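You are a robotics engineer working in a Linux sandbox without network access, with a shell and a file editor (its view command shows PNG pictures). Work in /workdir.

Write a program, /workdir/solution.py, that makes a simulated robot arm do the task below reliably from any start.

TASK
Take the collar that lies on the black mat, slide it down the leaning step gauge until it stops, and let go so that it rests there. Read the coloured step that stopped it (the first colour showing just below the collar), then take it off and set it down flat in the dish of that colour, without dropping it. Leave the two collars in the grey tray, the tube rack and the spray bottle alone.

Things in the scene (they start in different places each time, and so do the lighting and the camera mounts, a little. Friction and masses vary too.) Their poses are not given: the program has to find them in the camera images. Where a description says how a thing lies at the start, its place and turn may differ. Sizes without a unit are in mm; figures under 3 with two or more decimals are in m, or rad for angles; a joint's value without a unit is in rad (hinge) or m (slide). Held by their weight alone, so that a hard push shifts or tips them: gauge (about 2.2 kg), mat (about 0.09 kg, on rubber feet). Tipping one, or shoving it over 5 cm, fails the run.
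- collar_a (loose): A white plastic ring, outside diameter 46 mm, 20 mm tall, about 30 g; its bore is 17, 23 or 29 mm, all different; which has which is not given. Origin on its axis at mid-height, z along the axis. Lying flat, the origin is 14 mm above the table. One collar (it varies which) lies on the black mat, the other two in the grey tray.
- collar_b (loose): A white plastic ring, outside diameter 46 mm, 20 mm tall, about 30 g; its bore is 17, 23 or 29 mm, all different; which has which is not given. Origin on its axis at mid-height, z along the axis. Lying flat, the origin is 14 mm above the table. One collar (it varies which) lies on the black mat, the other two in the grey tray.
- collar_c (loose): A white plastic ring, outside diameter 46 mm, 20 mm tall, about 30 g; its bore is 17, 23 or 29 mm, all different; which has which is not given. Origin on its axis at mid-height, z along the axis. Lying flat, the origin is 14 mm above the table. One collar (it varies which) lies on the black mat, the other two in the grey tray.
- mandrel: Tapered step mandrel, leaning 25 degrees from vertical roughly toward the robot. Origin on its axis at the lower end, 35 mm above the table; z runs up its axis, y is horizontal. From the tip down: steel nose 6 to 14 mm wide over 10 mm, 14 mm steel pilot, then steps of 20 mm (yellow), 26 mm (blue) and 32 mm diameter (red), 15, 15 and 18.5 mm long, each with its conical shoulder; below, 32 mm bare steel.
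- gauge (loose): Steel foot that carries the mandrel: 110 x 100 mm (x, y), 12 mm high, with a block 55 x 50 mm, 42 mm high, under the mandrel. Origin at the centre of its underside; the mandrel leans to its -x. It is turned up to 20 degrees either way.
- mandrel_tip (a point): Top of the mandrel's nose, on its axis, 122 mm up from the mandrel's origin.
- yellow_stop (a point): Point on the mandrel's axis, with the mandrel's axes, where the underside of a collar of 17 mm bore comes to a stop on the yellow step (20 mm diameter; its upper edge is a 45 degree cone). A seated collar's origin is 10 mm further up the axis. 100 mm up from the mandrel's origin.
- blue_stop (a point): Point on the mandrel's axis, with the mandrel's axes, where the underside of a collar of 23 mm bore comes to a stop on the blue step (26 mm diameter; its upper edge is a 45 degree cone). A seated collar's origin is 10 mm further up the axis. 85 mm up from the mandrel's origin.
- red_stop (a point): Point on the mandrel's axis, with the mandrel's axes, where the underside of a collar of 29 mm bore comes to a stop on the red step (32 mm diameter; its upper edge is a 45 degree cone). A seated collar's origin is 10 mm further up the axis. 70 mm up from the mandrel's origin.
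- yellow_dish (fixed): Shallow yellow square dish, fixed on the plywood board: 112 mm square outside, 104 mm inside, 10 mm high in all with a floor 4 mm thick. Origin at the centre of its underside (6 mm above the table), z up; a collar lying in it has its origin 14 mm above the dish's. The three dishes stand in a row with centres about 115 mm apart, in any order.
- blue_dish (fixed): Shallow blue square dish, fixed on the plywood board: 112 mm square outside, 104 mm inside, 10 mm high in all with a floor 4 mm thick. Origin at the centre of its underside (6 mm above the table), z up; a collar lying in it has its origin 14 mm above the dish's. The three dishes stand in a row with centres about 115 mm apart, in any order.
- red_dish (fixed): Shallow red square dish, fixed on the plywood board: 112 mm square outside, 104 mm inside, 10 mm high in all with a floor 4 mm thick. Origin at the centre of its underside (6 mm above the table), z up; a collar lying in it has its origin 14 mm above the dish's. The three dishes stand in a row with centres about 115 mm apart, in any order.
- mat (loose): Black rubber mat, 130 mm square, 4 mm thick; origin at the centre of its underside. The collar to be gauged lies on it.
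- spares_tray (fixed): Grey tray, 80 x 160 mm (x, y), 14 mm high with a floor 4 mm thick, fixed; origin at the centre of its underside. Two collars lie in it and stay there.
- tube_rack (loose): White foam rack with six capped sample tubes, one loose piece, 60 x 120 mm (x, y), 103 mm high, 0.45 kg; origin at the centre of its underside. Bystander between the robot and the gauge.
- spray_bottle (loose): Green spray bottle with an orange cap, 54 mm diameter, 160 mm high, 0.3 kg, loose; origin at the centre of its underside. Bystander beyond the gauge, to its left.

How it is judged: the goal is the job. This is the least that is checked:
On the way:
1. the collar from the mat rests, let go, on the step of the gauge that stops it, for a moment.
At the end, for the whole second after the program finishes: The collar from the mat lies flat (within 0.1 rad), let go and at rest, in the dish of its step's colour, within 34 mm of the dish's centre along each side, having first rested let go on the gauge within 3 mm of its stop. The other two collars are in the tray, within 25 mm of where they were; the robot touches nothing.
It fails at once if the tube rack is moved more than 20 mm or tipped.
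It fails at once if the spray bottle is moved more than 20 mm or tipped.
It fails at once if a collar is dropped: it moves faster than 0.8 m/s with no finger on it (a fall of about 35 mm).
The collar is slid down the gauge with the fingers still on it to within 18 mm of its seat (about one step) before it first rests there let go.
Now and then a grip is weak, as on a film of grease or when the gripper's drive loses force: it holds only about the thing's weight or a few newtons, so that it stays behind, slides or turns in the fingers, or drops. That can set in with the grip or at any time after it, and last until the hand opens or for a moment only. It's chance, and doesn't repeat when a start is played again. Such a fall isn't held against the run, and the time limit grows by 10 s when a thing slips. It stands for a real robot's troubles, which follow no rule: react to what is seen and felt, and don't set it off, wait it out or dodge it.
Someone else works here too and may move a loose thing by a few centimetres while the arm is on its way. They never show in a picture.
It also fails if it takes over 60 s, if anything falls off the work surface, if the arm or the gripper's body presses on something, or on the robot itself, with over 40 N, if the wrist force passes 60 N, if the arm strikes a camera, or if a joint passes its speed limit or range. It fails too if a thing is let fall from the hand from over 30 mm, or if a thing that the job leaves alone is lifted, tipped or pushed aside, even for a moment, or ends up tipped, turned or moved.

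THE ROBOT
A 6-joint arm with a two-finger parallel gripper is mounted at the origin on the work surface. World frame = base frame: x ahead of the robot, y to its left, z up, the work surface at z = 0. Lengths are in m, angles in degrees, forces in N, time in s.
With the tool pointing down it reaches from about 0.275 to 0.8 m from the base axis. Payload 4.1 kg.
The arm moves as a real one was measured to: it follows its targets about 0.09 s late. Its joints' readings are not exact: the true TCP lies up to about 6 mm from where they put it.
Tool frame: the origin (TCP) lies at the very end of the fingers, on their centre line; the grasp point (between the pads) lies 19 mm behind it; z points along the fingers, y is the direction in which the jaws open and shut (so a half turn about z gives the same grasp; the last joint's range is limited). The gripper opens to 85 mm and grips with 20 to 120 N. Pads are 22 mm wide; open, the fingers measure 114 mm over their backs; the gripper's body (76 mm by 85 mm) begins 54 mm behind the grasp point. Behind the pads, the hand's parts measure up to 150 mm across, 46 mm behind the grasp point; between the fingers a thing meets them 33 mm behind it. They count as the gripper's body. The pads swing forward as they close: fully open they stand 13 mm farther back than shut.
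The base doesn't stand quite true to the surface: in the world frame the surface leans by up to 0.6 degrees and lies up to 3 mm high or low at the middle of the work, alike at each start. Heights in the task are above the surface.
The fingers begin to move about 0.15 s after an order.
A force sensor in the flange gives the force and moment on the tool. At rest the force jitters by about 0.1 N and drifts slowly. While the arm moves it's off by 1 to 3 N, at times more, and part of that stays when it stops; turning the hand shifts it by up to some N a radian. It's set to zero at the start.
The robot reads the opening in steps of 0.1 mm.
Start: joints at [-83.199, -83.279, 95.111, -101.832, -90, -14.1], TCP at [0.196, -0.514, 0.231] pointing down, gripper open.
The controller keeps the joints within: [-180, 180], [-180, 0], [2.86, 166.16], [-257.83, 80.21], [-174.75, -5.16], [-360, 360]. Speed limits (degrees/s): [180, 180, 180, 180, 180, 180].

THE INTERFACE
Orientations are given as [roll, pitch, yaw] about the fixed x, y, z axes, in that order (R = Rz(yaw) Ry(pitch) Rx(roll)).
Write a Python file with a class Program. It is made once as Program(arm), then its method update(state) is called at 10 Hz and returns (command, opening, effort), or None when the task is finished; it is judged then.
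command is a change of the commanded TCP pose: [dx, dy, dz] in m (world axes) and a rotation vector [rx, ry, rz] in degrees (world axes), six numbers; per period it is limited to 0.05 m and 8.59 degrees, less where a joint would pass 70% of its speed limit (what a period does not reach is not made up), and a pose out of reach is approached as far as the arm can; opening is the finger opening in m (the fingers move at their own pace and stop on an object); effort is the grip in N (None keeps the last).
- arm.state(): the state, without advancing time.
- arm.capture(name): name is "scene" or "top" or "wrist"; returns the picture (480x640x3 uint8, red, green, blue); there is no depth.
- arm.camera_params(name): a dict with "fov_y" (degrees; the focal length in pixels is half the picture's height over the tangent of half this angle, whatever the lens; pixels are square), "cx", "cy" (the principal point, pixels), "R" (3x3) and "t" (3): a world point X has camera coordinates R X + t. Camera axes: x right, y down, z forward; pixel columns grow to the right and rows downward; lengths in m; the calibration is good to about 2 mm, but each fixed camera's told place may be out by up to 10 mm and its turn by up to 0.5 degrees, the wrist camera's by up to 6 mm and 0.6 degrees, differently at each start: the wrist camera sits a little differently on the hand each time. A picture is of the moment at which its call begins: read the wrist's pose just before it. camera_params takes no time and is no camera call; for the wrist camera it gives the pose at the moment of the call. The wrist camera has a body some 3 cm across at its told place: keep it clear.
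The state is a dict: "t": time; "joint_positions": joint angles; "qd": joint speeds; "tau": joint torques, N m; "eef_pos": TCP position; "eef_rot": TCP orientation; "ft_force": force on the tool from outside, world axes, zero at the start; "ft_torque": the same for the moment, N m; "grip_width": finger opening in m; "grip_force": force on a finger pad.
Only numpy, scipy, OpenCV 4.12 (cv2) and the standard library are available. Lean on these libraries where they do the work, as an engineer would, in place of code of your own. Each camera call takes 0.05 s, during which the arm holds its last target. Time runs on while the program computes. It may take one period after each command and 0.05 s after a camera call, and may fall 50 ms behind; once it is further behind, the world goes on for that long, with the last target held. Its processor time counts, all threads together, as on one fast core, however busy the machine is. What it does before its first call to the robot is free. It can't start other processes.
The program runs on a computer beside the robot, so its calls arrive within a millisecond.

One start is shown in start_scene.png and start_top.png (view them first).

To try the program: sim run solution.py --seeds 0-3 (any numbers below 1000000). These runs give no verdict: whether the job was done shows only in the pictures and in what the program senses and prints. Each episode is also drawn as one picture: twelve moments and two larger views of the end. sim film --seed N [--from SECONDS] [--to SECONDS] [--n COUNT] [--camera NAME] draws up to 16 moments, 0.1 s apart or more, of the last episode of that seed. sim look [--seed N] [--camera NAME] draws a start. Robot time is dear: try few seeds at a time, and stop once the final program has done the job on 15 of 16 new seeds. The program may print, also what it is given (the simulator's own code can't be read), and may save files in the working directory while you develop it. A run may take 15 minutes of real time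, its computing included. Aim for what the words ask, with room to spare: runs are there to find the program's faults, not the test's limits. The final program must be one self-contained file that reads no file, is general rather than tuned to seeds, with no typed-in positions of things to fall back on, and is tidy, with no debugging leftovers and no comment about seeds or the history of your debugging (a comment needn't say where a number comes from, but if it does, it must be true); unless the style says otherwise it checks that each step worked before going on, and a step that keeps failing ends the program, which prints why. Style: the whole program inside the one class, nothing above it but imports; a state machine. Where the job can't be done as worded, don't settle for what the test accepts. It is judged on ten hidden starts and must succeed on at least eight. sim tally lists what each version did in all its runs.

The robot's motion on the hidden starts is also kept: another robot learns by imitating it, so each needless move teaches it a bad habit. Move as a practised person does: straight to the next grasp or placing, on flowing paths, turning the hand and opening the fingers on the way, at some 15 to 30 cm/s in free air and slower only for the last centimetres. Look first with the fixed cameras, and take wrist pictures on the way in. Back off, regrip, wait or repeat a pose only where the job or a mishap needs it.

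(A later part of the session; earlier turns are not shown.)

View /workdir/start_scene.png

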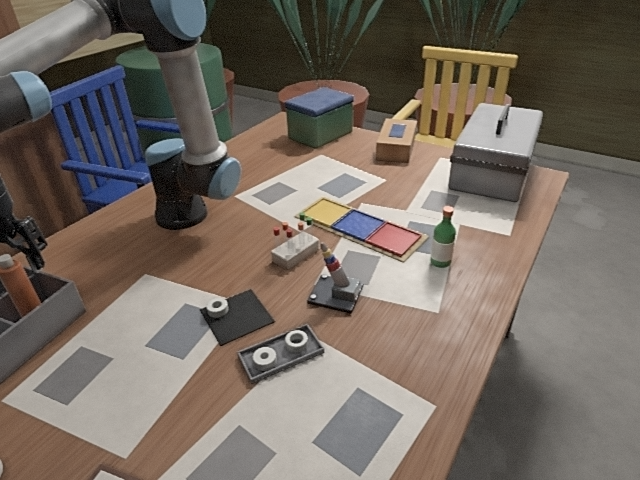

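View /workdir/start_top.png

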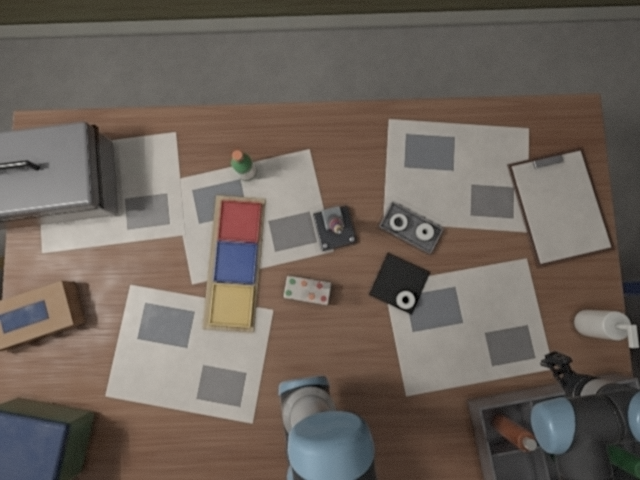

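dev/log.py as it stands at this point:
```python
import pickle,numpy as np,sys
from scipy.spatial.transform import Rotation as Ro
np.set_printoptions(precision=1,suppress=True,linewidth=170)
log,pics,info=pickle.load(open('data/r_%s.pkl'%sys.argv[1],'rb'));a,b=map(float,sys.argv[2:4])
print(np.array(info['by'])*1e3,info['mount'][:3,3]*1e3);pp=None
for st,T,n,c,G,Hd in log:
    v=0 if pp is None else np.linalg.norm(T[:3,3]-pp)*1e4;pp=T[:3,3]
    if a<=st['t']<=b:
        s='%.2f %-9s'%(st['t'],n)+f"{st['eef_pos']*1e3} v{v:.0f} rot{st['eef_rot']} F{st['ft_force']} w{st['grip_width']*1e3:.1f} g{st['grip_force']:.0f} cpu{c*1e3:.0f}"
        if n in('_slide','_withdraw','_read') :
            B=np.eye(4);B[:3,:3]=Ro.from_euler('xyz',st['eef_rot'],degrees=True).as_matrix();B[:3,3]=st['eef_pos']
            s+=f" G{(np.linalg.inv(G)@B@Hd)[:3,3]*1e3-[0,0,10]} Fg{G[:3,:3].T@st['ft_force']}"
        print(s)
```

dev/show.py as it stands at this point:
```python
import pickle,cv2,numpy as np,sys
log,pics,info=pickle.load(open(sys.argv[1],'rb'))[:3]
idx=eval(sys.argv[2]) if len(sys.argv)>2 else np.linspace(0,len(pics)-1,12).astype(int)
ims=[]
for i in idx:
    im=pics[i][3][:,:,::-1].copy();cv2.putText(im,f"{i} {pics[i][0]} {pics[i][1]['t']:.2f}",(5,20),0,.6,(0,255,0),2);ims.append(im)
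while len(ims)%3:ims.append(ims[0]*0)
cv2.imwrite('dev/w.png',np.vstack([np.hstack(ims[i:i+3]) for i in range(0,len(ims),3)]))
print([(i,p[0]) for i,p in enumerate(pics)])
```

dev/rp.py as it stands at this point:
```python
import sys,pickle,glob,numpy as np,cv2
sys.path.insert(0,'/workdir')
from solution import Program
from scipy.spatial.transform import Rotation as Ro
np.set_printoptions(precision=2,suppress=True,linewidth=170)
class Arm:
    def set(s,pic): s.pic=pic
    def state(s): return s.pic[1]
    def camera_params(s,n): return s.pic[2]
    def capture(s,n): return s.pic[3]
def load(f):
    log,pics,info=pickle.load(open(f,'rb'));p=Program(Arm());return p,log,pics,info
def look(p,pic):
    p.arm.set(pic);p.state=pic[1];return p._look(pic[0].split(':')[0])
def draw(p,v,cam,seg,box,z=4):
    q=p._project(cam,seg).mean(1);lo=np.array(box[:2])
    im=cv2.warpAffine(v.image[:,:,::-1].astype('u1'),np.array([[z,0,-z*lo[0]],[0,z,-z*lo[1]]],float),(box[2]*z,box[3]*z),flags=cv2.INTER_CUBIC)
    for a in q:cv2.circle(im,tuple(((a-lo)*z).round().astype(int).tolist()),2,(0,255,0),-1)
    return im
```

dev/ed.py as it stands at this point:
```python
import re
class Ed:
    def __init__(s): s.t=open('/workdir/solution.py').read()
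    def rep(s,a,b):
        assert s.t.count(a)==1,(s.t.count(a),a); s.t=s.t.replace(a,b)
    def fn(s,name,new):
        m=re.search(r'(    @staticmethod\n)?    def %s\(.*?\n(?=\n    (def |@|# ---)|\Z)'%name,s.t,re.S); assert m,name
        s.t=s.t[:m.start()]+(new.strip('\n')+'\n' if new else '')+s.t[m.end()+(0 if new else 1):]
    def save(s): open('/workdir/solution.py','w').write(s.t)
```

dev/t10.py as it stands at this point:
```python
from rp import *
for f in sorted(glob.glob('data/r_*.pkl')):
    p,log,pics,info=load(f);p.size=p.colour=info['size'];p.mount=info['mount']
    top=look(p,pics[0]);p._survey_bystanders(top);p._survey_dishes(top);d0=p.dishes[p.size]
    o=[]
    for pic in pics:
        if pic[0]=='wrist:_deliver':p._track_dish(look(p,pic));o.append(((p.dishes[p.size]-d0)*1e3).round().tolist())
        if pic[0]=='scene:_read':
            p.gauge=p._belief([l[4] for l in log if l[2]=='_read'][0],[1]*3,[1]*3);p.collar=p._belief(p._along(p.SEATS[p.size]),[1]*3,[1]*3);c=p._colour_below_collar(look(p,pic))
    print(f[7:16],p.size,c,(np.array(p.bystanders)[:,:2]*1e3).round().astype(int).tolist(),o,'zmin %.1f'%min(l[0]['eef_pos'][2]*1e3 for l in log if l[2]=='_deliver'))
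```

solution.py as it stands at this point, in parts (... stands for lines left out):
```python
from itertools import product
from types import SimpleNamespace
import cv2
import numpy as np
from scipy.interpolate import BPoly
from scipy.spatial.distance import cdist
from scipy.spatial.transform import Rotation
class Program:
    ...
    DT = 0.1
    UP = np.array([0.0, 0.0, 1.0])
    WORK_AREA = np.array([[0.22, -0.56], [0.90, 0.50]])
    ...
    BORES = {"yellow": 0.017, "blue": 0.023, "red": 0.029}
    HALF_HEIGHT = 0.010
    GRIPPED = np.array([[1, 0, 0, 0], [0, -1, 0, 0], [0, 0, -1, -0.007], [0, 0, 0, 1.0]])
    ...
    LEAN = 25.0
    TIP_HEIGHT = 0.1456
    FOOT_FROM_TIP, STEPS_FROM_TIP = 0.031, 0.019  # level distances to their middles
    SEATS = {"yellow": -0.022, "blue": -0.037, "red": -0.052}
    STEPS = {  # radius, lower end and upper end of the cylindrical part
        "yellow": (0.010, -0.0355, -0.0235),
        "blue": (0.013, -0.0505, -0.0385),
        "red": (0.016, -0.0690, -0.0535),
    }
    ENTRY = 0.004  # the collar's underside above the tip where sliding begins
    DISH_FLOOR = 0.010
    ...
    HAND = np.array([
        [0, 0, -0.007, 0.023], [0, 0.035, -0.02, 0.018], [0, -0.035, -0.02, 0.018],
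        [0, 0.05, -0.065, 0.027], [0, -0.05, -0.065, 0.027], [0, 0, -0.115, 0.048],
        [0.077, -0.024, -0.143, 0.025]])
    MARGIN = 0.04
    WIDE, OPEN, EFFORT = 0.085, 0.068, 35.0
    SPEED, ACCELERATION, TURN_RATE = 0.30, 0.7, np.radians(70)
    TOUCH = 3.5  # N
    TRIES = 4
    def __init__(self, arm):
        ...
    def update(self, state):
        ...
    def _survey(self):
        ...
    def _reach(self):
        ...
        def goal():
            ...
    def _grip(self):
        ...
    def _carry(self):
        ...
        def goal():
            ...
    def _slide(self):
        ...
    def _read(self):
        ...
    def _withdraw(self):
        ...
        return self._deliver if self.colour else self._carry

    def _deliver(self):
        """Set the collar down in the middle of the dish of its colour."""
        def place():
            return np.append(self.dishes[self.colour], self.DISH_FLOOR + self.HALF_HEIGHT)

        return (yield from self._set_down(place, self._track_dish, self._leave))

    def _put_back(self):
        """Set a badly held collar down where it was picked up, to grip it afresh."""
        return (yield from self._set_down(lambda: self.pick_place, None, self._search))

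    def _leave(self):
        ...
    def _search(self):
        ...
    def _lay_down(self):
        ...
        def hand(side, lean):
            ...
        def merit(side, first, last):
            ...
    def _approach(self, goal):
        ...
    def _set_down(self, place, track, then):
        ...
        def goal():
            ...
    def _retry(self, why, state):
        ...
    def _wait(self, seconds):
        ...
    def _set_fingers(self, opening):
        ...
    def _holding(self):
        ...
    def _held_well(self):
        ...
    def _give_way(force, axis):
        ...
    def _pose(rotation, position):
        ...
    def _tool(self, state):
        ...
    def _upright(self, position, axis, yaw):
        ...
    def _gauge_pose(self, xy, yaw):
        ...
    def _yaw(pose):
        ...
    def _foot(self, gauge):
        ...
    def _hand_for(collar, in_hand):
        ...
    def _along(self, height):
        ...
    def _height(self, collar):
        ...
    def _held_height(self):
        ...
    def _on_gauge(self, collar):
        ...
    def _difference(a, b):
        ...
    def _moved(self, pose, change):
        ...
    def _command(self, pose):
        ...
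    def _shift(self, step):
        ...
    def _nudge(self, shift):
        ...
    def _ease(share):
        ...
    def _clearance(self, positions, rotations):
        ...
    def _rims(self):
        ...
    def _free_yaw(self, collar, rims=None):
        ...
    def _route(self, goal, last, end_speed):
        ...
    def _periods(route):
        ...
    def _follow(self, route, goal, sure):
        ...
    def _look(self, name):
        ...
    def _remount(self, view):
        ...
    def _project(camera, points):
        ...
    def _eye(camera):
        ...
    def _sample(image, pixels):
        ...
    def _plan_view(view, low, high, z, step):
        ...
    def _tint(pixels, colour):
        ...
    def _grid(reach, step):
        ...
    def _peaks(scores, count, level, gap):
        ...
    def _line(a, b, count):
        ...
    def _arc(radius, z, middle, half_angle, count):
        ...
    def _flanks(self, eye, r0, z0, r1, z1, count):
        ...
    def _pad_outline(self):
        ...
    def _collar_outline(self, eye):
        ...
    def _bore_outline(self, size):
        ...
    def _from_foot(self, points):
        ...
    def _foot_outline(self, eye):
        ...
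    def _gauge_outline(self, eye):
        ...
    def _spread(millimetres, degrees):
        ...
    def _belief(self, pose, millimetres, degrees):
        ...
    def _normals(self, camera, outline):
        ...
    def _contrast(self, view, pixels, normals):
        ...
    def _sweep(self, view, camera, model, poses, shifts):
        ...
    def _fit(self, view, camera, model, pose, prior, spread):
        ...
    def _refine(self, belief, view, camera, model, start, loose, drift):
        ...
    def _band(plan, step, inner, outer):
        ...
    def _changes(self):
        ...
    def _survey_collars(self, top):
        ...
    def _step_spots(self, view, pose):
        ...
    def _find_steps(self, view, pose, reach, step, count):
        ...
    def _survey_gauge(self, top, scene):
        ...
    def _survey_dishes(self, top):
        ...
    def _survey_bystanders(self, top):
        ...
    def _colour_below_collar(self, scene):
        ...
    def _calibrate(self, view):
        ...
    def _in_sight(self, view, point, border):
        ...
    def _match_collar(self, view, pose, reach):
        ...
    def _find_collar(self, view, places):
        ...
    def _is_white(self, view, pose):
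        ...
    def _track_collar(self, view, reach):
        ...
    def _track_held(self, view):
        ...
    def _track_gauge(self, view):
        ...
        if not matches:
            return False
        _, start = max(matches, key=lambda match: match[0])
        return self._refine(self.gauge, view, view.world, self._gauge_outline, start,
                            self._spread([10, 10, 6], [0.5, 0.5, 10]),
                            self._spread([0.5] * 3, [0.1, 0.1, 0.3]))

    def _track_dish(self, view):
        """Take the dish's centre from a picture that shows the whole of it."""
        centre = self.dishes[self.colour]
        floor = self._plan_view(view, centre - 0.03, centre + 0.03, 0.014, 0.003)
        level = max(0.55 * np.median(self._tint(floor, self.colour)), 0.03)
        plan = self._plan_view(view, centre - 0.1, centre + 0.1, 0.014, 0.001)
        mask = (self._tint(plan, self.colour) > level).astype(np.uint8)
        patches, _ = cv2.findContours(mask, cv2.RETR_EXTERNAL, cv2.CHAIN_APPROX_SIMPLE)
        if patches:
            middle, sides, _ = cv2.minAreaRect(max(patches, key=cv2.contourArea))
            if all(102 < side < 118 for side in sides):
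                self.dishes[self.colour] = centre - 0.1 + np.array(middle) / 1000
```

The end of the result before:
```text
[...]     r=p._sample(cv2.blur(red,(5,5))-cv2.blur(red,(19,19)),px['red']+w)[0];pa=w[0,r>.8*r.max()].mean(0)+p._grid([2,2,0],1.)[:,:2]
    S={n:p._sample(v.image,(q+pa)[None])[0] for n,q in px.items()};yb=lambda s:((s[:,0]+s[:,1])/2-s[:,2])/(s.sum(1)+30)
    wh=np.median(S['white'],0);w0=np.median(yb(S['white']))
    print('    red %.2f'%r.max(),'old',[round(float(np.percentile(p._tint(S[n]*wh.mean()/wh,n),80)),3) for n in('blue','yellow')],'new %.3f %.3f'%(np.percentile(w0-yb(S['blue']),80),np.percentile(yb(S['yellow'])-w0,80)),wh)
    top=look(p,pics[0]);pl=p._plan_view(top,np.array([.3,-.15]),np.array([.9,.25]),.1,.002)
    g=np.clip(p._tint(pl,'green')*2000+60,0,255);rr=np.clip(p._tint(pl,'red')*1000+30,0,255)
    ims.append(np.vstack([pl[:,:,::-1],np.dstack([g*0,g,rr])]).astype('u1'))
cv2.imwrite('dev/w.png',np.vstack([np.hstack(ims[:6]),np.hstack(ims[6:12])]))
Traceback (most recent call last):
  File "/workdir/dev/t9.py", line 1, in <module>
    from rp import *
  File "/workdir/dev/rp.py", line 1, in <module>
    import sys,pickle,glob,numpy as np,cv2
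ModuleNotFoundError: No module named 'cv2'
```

```bash
cd /workdir; python3 dev/t9.py 2>&1 | cut -c1-230
```

```text
data/r_0001_5558.pkl yellow {'_reach': 3, '_grip': 7, '_carry': 7, '_search': 4, '_slide': 28, '_read': 13, '_withdraw': 3, '_deliver': 10, '_leave': 3, 'end': 2} zmax 0.187 0.168
    red 0.21 old [0.18, 0.075] new 0.190 0.088 [96.88 89.45 86.05]
data/r_0017_5883.pkl red {'_reach': 3, '_grip': 9, '_carry': 9, '_slide': 13, '_search': 3, '_withdraw': 4, '_read': 13, '_deliver': 17, '_leave': 4, 'end': 3} zmax 0.186 0.171
    red 0.08 old [0.001, 0.061] new 0.001 0.079 [115.34 111.18 108.28]
data/r_0091_5584.pkl blue {'_reach': 3, '_grip': 8, '_carry': 8, '_slide': 13, '_read': 12, '_withdraw': 3, '_deliver': 18, '_leave': 3, 'end': 2} zmax 0.188 0.169
    red 0.10 old [0.024, -0.0] new 0.030 0.002 [114.42 111.12 106.12]
data/r_0101_5531.pkl yellow {'_reach': 3, '_grip': 6, '_carry': 6, '_slide': 10, '_read': 10, '_withdraw': 3, '_deliver': 11, '_leave': 3, 'end': 1} zmax 0.187 0.168
    red 0.20 old [0.168, 0.067] new 0.179 0.093 [116.78 116.42 113.78]
data/r_0183_5273.pkl blue {'_reach': 3, '_grip': 7, '_carry': 7, '_slide': 12, '_read': 12, '_withdraw': 4, '_deliver': 14, '_leave': 2, 'end': 2} zmax 0.187 0.169
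    red 0.19 old [0.18, 0.001] new 0.191 0.001 [115.73 115.69 108.69]
data/r_0189_5391.pkl blue {'_reach': 4, '_grip': 8, '_carry': 8, '_search': 3, '_slide': 2, '_read': 2, '_withdraw': 3, '_deliver': 15, '_leave': 4, 'end': 2} zmax 0.191 0.17
    red 0.20 old [0.135, 0.0] new 0.139 0.003 [120.48 119.48 116.85]
data/r_0209_5493.pkl red {'_reach': 3, '_grip': 11, '_carry': 10, '_search': 2, '_slide': 10, '_read': 10, '_withdraw': 2, '_deliver': 10, '_leave': 2, 'end': 1} zmax 0.188 0.171
    red 0.19 old [-0.001, 0.115] new 0.002 0.125 [105.83  96.84  92.22]
data/r_0226_5659.pkl blue {'_reach': 8, '_grip': 9, '_carry': 9, '_search': 6, '_lay_down': 4, '_slide': 12, '_read': 13, '_withdraw': 5, '_deliver': 11, '_leave': 6, 'end': 5} zmax 0.187 0.168
    red 0.11 old [0.047, 0.0] new 0.053 0.001 [130.34 124.79 116.97]
data/r_0235_5712.pkl blue {'_reach': 8, '_grip': 10, '_carry': 8, '_slide': 21, '_read': 21, '_withdraw': 4, '_deliver': 14, '_search': 7, '_leave': 8, 'end': 8} zmax 0.188 0.179
    red 0.22 old [0.146, 0.0] new 0.158 0.001 [122.99 118.32 114.21]
data/r_0279_5359.pkl red {'_reach': 4, '_grip': 9, '_carry': 9, '_slide': 10, '_search': 2, '_withdraw': 4, '_read': 11, '_deliver': 6, '_leave': 1, 'end': 2} zmax 0.186 0.172
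    red 0.21 old [0.001, 0.099] new 0.004 0.130 [139.19 132.19 124.66]
data/r_0293_5604.pkl yellow {'_reach': 4, '_grip': 34, '_search': 3, '_carry': 7, '_slide': 15, '_read': 14, '_withdraw': 3, '_deliver': 31, '_leave': 1, 'end': 2} zmax 0.186 0.168
    red 0.09 old [0.049, 0.006] new 0.049 0.021 [113.   106.43  99.43]
data/r_0305_5717.pkl blue {'_reach': 4, '_grip': 8, '_carry': 4, '_slide': 13, '_read': 13, '_withdraw': 3, '_deliver': 21, '_leave': 4, 'end': 4} zmax 0.187 0.171
    red 0.12 old [0.053, 0.0] new 0.057 0.001 [112.97 109.97 105.97]
data/r_0310_5769.pkl yellow {'_reach': 3, '_grip': 4, '_carry': 4, '_slide': 8, '_read': 8, '_withdraw': 4, '_deliver': 21, '_leave': 5, 'end': 4} zmax 0.202 0.174
    red 0.19 old [0.174, 0.024] new 0.183 0.032 [88.86 82.33 78.88]
data/r_0332_5363.pkl yellow {'_reach': 3, '_grip': 8, '_carry': 6, '_put_back': 1, '_search': 2, '_slide': 12, '_read': 12, '_withdraw': 2, '_deliver': 11, '_leave': 3, 'end': 2} zmax 0.185 0.168
    red 0.09 old [0.059, 0.005] new 0.062 0.019 [126.95 122.92 119.55]
data/r_0345_5404.pkl blue {'_reach': 3, '_grip': 6, '_carry': 6, '_search': 2, '_slide': 10, '_read': 10, '_withdraw': 3, '_deliver': 11, '_leave': 2, 'end': 1} zmax 0.183 0.168
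    red 0.09 old [0.005, -0.001] new 0.009 0.001 [133.67 130.1  124.02]
data/r_0375_5567.pkl red {'_reach': 3, '_grip': 6, '_carry': 6, '_slide': 11, '_read': 11, '_withdraw': 3, '_deliver': 6, '_search': 3, '_leave': 3, 'end': 2} zmax 0.188 0.172
    red 0.23 old [-0.001, 0.104] new 0.002 0.119 [127.34 122.5  120.91]
data/r_0376_5598.pkl yellow {'_reach': 4, '_grip': 9, '_carry': 9, '_slide': 15, '_read': 14, '_withdraw': 4, '_deliver': 17, '_leave': 3, 'end': 2} zmax 0.246 0.166
    red 0.14 old [0.099, 0.031] new 0.103 0.049 [111.08 105.86 102.44]
data/r_0408_5477.pkl red {'_reach': 5, '_grip': 7, '_carry': 7, '_slide': 10, '_read': 10, '_withdraw': 6, '_deliver': 8, '_search': 6, '_leave': 4, 'end': 4} zmax 0.184 0.17
    red 0.21 old [-0.001, 0.104] new 0.002 0.098 [114.67 107.49 103.88]
data/r_0435_5590.pkl blue {'_reach': 5, '_grip': 10, '_carry': 10, '_slide': 16, '_read': 16, '_withdraw': 6, '_deliver': 13, '_leave': 8, 'end': 7} zmax 0.185 0.169
    red 0.12 old [0.047, 0.001] new 0.053 0.002 [130.69 125.93 121.17]
data/r_0442_5508.pkl red {'_reach': 4, '_grip': 4, '_carry': 5, '_slide': 13, '_read': 12, '_withdraw': 4, '_deliver': 29, '_leave': 3, 'end': 2} zmax 0.187 0.17
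    red 0.19 old [0.001, 0.109] new 0.003 0.133 [150.48 144.92 141.17]
data/r_0514_5557.pkl red {'_reach': 3, '_grip': 8, '_carry': 8, '_slide': 12, '_read': 12, '_withdraw': 5, '_deliver': 15, '_leave': 8, 'end': 7} zmax 0.188 0.17
    red 0.07 old [-0.001, 0.062] new 0.002 0.064 [123.72 118.03 110.25]
data/r_0531_5557.pkl yellow {'_reach': 4, '_grip': 7, '_carry': 7, '_slide': 16, '_read': 16, '_withdraw': 5, '_deliver': 20, '_leave': 7, 'end': 7} zmax 0.188 0.169
    red 0.21 old [0.154, 0.027] new 0.161 0.036 [166.57 170.57 161.45]
data/r_0554_5351.pkl blue {'_reach': 3, '_grip': 7, '_carry': 7, '_slide': 14, '_read': 14, '_withdraw': 4, '_deliver': 12, '_leave': 3, 'end': 1} zmax 0.187 0.171
    red 0.18 old [0.088, -0.0] new 0.105 0.002 [104.08 102.9   96.57]
data/r_0576_5487.pkl yellow {'_reach': 2, '_grip': 6, '_carry': 6, '_slide': 12, '_read': 12, '_withdraw': 2, '_deliver': 7, '_leave': 2, 'end': 1} zmax 0.187 0.167
    red 0.20 old [0.142, 0.056] new 0.148 0.096 [101.83  99.05  95.07]
data/r_0620_5698.pkl blue {'_reach': 4, '_grip': 6, '_carry': 6, '_slide': 14, '_read': 14, '_withdraw': 4, '_deliver': 22, '_leave': 5, 'end': 6} zmax 0.187 0.169
    red 0.09 old [0.022, 0.001] new 0.031 0.002 [115.79 112.99 108.38]
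data/r_0623_5639.pkl red {'_reach': 4, '_grip': 10, '_carry': 10, '_slide': 13, '_read': 13, '_withdraw': 5, '_deliver': 28, '_leave': 6, 'end': 5} zmax 0.186 0.171
    red 0.21 old [-0.0, 0.1] new 0.002 0.114 [125.48 120.32 116.32]
```

```bash
cd /workdir; python3 - <<'E'
import pickle,glob,numpy as np
for f in sorted(glob.glob('data/r_*.pkl')):
    log,pics,info=pickle.load(open(f,'rb'))
    L=[l for l in log if l[2]=='_deliver'];F=np.array([l[0]['ft_force'][2] for l in L]);k=F.argmax()
    g=[l for l in log if l[2]=='_grip'][0]
    print(f[7:16],'pickz %.1f'%(g[0]['eef_pos'][2]*1e3-7),'heldz %.1f'%(L[-1][5][2,3]*1e3),[(round(l[0]['eef_pos'][2]*1e3-13,1),round(l[0]['ft_force'][2])) for l in L[k-4:k+2]])
E
```

```text
0001_5558 pickz 1.6 heldz -7.7 [(np.float64(3.0), 1), (np.float64(2.0), 0), (np.float64(1.0), 0), (np.float64(0.2), 8), (np.float64(0.1), 10), (np.float64(0.3), 0)]
0017_5883 pickz 2.1 heldz -7.3 [(np.float64(4.5), -1), (np.float64(3.5), 0), (np.float64(2.5), 0), (np.float64(1.6), 3), (np.float64(1.1), 16), (np.float64(1.2), 13)]
0091_5584 pickz 0.5 heldz -7.4 [(np.float64(1.6), 0), (np.float64(0.4), 0), (np.float64(-0.7), 3), (np.float64(-1.3), 13), (np.float64(-1.4), 18), (np.float64(-2.1), 0)]
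0101_5531 pickz 1.4 heldz -6.0 [(np.float64(2.9), 0), (np.float64(1.7), 0), (np.float64(0.5), 1), (np.float64(-0.3), 11), (np.float64(-0.3), 11), (np.float64(-0.1), 0)]
0183_5273 pickz 1.0 heldz -7.1 [(np.float64(3.0), 0), (np.float64(1.9), 0), (np.float64(0.7), 0), (np.float64(-0.4), 5), (np.float64(-0.7), 14), (np.float64(-1.1), 1)]
0189_5391 pickz 0.7 heldz -4.4 [(np.float64(6.4), 0), (np.float64(5.4), -1), (np.float64(4.4), 0), (np.float64(3.4), 0), (np.float64(2.8), 14), (np.float64(2.8), 10)]
0209_5493 pickz 1.4 heldz -7.3 [(np.float64(3.5), -1), (np.float64(2.5), 0), (np.float64(1.5), -1), (np.float64(0.6), 9), (np.float64(0.6), 10), (np.float64(0.7), 0)]
0226_5659 pickz 1.2 heldz -7.5 [(np.float64(2.3), 0), (np.float64(1.3), 0), (np.float64(0.3), 1), (np.float64(-0.6), 3), (np.float64(-1.2), 9), (np.float64(-1.2), 8)]
0235_5712 pickz 1.0 heldz -7.1 [(np.float64(2.7), 0), (np.float64(1.7), 0), (np.float64(0.7), 0), (np.float64(-0.3), 0), (np.float64(-1.1), 11), (np.float64(-1.1), 10)]
0279_5359 pickz 4.7 heldz -6.4 [(np.float64(3.4), 1), (np.float64(2.4), 1), (np.float64(1.4), 0), (np.float64(0.7), 6), (np.float64(0.6), 6), (np.float64(0.8), 1)]
0293_5604 pickz 1.1 heldz -5.5 [(np.float64(148.7), 2), (np.float64(137.8), 0), (np.float64(125.4), 2), (np.float64(109.0), 3), (np.float64(-0.3), 15), (np.float64(0.6), -11)]
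0305_5717 pickz 4.2 heldz -6.9 [(np.float64(5.7), 0), (np.float64(4.5), 0), (np.float64(3.3), 0), (np.float64(2.3), 11), (np.float64(2.0), 21), (np.float64(1.6), 1)]
0310_5769 pickz -0.5 heldz -6.6 [(np.float64(3.5), -1), (np.float64(2.3), 0), (np.float64(1.1), -1), (np.float64(0.1), 12), (np.float64(-0.0), 20), (np.float64(-0.5), -1)]
0332_5363 pickz 1.1 heldz -6.6 [(np.float64(3.2), 0), (np.float64(2.2), 0), (np.float64(1.2), 0), (np.float64(0.2), 0), (np.float64(-0.6), 11), (np.float64(-0.6), 9)]
0345_5404 pickz 2.4 heldz -9.0 [(np.float64(0.8), -1), (np.float64(-0.2), -1), (np.float64(-1.2), 0), (np.float64(-2.1), 3), (np.float64(-2.5), 10), (np.float64(-2.4), 8)]
0375_5567 pickz 3.3 heldz -7.3 [(np.float64(2.5), 0), (np.float64(1.5), 0), (np.float64(0.5), 0), (np.float64(-0.5), 6), (np.float64(-0.4), 6), (np.float64(-0.4), 1)]
0376_5598 pickz -0.1 heldz -7.9 [(np.float64(1.1), 0), (np.float64(-0.1), 0), (np.float64(-1.3), 0), (np.float64(-2.2), 9), (np.float64(-2.3), 16), (np.float64(-2.9), 0)]
0408_5477 pickz 2.3 heldz -7.8 [(np.float64(2.0), 0), (np.float64(1.0), 0), (np.float64(-0.0), 0), (np.float64(-0.9), 6), (np.float64(-1.0), 7), (np.float64(-0.8), 0)]
0435_5590 pickz 2.0 heldz -6.4 [(np.float64(2.6), 0), (np.float64(1.4), 0), (np.float64(0.2), -1), (np.float64(-0.7), 7), (np.float64(-0.9), 10), (np.float64(-0.6), 0)]
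0442_5508 pickz 3.4 heldz -7.6 [(np.float64(2.5), 0), (np.float64(1.3), 0), (np.float64(0.2), 5), (np.float64(-0.2), 22), (np.float64(-0.3), 28), (np.float64(-1.1), 0)]
0514_5557 pickz 3.0 heldz -7.6 [(np.float64(3.7), 0), (np.float64(2.5), 0), (np.float64(1.3), 0), (np.float64(0.2), 5), (np.float64(-0.0), 15), (np.float64(-0.4), 0)]
0531_5557 pickz 3.2 heldz -7.5 [(np.float64(3.9), 0), (np.float64(2.7), 0), (np.float64(1.5), 0), (np.float64(0.5), 8), (np.float64(-0.0), 19), (np.float64(-0.3), 1)]
0554_5351 pickz 3.8 heldz -6.4 [(np.float64(4.9), -1), (np.float64(3.8), -1), (np.float64(2.6), -1), (np.float64(1.4), 2), (np.float64(0.8), 12), (np.float64(0.8), 9)]
0576_5487 pickz 0.1 heldz -7.6 [(np.float64(26.6), 0), (np.float64(17.3), 0), (np.float64(10.4), 1), (np.float64(5.9), 0), (np.float64(5.3), 7), (np.float64(5.5), 7)]
0620_5698 pickz 1.2 heldz -7.7 [(np.float64(3.7), 0), (np.float64(2.5), 1), (np.float64(1.3), 0), (np.float64(0.1), 6), (np.float64(-0.4), 20), (np.float64(-0.6), 0)]
0623_5639 pickz 0.5 heldz -4.6 [(np.float64(18.3), 0), (np.float64(12.0), 0), (np.float64(8.5), 1), (np.float64(7.2), 1), (np.float64(6.2), 25), (np.float64(6.4), 14)]
```

```bash
cd /workdir; tail -n 16 data/r_0576_5487.txt; tail -n 16 data/r_0623_5639.txt; python3 dev/log.py 0576_5487 11.5 15 | cut -c1-120
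```

```text
5.35    gauge True [0.74, 0.66, 0.74] [669.6 -20.2 142.4] ax [-23.7   7. ] sd [0.3 0.3 1. ] yaw -15.7
5.60 STATE _slide
6.80 STATE _read
7.60    collar True [0.88, 0.88, 0.87] [673.6 -21.3 131.9] ax [-26.5   7.7] sd [0.1 0.1 0.6] 
7.90 STATE _grip
8.40 STATE _withdraw
8.90 STATE _deliver
9.10    held True [0.74, 0.72, 0.71] [-0.7  0.1 -7.9] ax [-1.7 -0.2] sd [0.3 0.2 0.5] 
9.10    dish [696. 208.]
9.45    held True [0.86, 0.86, 0.83] [-0.7  0.2 -7.7] ax [-1.7 -0.2] sd [0.2 0.1 0.4] 
9.45    dish [696. 208.]
9.80    held True [0.72, 0.72, 0.78] [-0.7  0.2 -7.6] ax [-1.8 -0.2] sd [0.2 0.1 0.3] 
9.80    dish [696. 208.]
11.15 STATE _leave
11.75    collar True [0.36, 0.95, 0.95] [698.6 207.8  17.6] ax [0.8 0.6] sd [0.4 0.2 1. ] 
11.75 STATE end
7.10 STATE _read
8.00    collar True [0.79, 0.79, 0.8] [569.4  33.8 105.6] ax [-26.8  -0. ] sd [0.1 0.1 0.6] 
8.30 STATE _grip
8.80 STATE _withdraw
9.70 STATE _deliver
9.90    held True [0.78, 0.78, 0.76] [-0.2 -0.1 -5.9] ax [-1.  -0.4] sd [0.3 0.2 0.5] 
9.90    dish [364. 224.]
10.25    held True [0.74, 0.76, 0.54] [-0.3 -0.4 -5.5] ax [-0.7 -0.5] sd [0.3 0.1 0.4] 
10.25    dish [364. 224.]
10.60    held True [0.79, 0.79, 0.68] [-0.7 -0.4 -5. ] ax [-0.2 -0.6] sd [0.2 0.1 0.4] 
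10.60    dish [363.2 231.5]
10.95    held True [0.84, 0.86, 0.79] [-1.  -0.5 -4.6] ax [ 0.2 -0.5] sd [0.2 0.1 0.3] 
10.95    dish [363.3 231.9]
12.20 STATE _leave
12.80    collar True [0.93, 0.93, 0.93] [362.8 231.   19.6] ax [1.3 0.7] sd [0.3 0.3 1. ] 
12.80 STATE end
[[824. 144. 160.  35.]
 [436.  66. 103.  25.]
 [406.  58. 103.  25.]
 [438. -24. 103.  25.]
 [460.   0. 103.  25.]] [ 2.2  0.4 -5. ]
11.55 _leave   [696.6 208.2  56.3] v130 rot[-179.8    1.7    1.6] F[-0.2  1.1 -0.3] w68.0 g0 cpu0
11.65 _leave   [696.8 208.2  72.2] v52 rot[-179.8    1.7    1.6] F[-0.6  1.1 -0.8] w68.0 g0 cpu0
11.75 end      [696.9 208.2  83.6] v0 rot[-179.8    1.7    1.6] F[-0.4  1.1  0.2] w68.0 g0 cpu25
```

```bash
cd /workdir; python3 dev/log.py 0576_5487 9.7 11.5 | cut -c1-120; python3 dev/show.py data/r_0576_5487.pkl "[-3,-2,-1]" >/dev/null
```

View /workdir/dev/w.png

```text
[[824. 144. 160.  35.]
 [436.  66. 103.  25.]
 [406.  58. 103.  25.]
 [438. -24. 103.  25.]
 [460.   0. 103.  25.]] [ 2.2  0.4 -5. ]
9.70 _deliver [674.8 103.7 143.5] v300 rot[179.  -11.2  -6.5] F[ 1.9  1.  -0.3] w45.2 g36 cpu0
9.80 _deliver [680.1 129.9 130.4] v299 rot[179.2  -6.5  -3.6] F[-0.8  1.2  0.1] w45.2 g36 cpu14
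9.95 _deliver [685.4 156.8 113.1] v292 rot[179.7  -2.   -0.8] F[ 0.2 -1.8  0.6] w45.2 g36 cpu0
10.05 _deliver [690.1 176.9  95.5] v234 rot[180.    0.3   0.8] F[0.9 1.  0.3] w45.2 g36 cpu0
10.15 _deliver [693.6 194.1  74.1] v164 rot[-179.9    1.5    1.5] F[-0.4  0.2 -0.3] w45.2 g36 cpu0
10.25 _deliver [695.4 203.9  54.4] v97 rot[-179.8    1.8    1.7] F[-1.2  0.3  0.3] w45.2 g36 cpu0
10.35 _deliver [696.  207.5  39.6] v70 rot[-179.8    1.8    1.7] F[-0.7  1.   0.1] w45.2 g36 cpu0
10.45 _deliver [696.3 208.2  30.3] v59 rot[-179.8    1.8    1.7] F[-0.4  0.5 -0.4] w45.2 g36 cpu0
10.55 _deliver [696.4 208.2  23.4] v3 rot[-179.8    1.8    1.6] F[-0.1  0.2  0.5] w48.8 g0 cpu0
10.65 _deliver [696.3 208.2  18.9] v10 rot[-179.8    1.8    1.6] F[-0.1  0.7  0.4] w49.0 g0 cpu0
10.75 _deliver [696.6 208.2  18.3] v10 rot[-179.8    1.7    1.6] F[-0.8  0.5  7.2] w44.6 g36 cpu0
10.85 _deliver [696.9 208.2  18.5] v0 rot[-179.8    1.7    1.6] F[-1.9  0.4  6.8] w44.6 g35 cpu0
10.95 _deliver [696.7 208.2  18.5] v0 rot[-179.8    1.7    1.6] F[-0.6  0.8  0.8] w50.5 g0 cpu0
11.05 _deliver [696.6 208.2  18.4] v0 rot[-179.8    1.7    1.6] F[-0.9  0.8  0.8] w65.0 g0 cpu0
11.15 _leave   [696.6 208.2  18.3] v52 rot[-179.8    1.7    1.6] F[-0.7  0.7  0.5] w68.0 g0 cpu0
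11.25 _leave   [696.4 208.2  19.6] v130 rot[-179.8    1.8    1.6] F[-0.6  0.7 -0. ] w68.0 g0 cpu0
11.35 _leave   [696.3 208.1  26.3] v169 rot[-179.8    1.8    1.6] F[-0.1  0.8 -1.3] w68.0 g0 cpu0
11.45 _leave   [696.5 208.2  39.7] v169 rot[-179.8    1.8    1.6] F[-1.1  0.5 -1.3] w68.0 g0 cpu0
```

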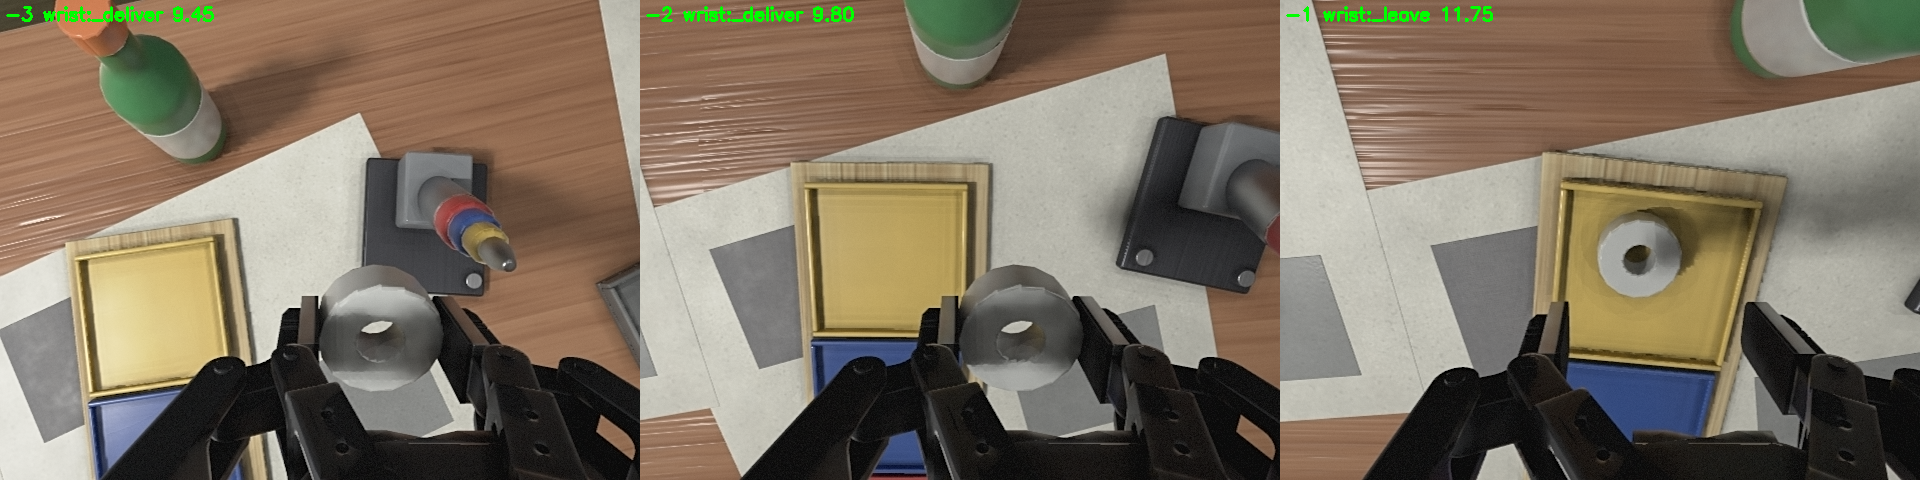

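```bash
cd /workdir/dev && cat > t19.py <<'E'
from rp import *
import os; os.chdir('/workdir')
for f in sorted(glob.glob('data/r_*.pkl')):
    p,log,pics,info=load(f);p.size=p.colour=info['size'];p.mount=info['mount']
    p._survey_dishes(look(p,pics[0]));c=p.dishes[p.colour].copy();out=[]
    for pic in pics:
        if pic[0]=='wrist:_deliver':
            p.dishes[p.colour]=c.copy();p._track_dish(look(p,pic));d=(p.dishes[p.colour]-c)*1e3
            out.append('-' if not d.any() else '%.0f,%.0f'%tuple(d))
    print(f[7:16],p.colour,*out)
E
python3 t19.py > a.txt
python3 - <<'E'
from ed import Ed
e=Ed()
e.fn('_track_dish','''
    def _track_dish(self, view):
        """Take the dish's centre from a picture that shows the whole of it."""
        centre = self.dishes[self.colour]
        tint = self._tint(self._plan_view(view, centre - 0.1, centre + 0.1, 0.014, 0.001),
                          self.colour)
        for share in (0.55, 0.75):
            mask = (tint > max(share * np.median(tint[70:130, 70:130]), 0.03)).astype(np.uint8)
            for patch in cv2.findContours(mask, cv2.RETR_EXTERNAL, cv2.CHAIN_APPROX_SIMPLE)[0]:
                middle, sides, _ = cv2.minAreaRect(patch)
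                if all(102 < side < 118 for side in sides):
                    self.dishes[self.colour] = centre - 0.1 + np.array(middle) / 1000
                    return
''')
e.save()
E
python3 t19.py > b.txt; paste a.txt b.txt | column -t -s$'\t'
```

```text
bash: column: command not found
```

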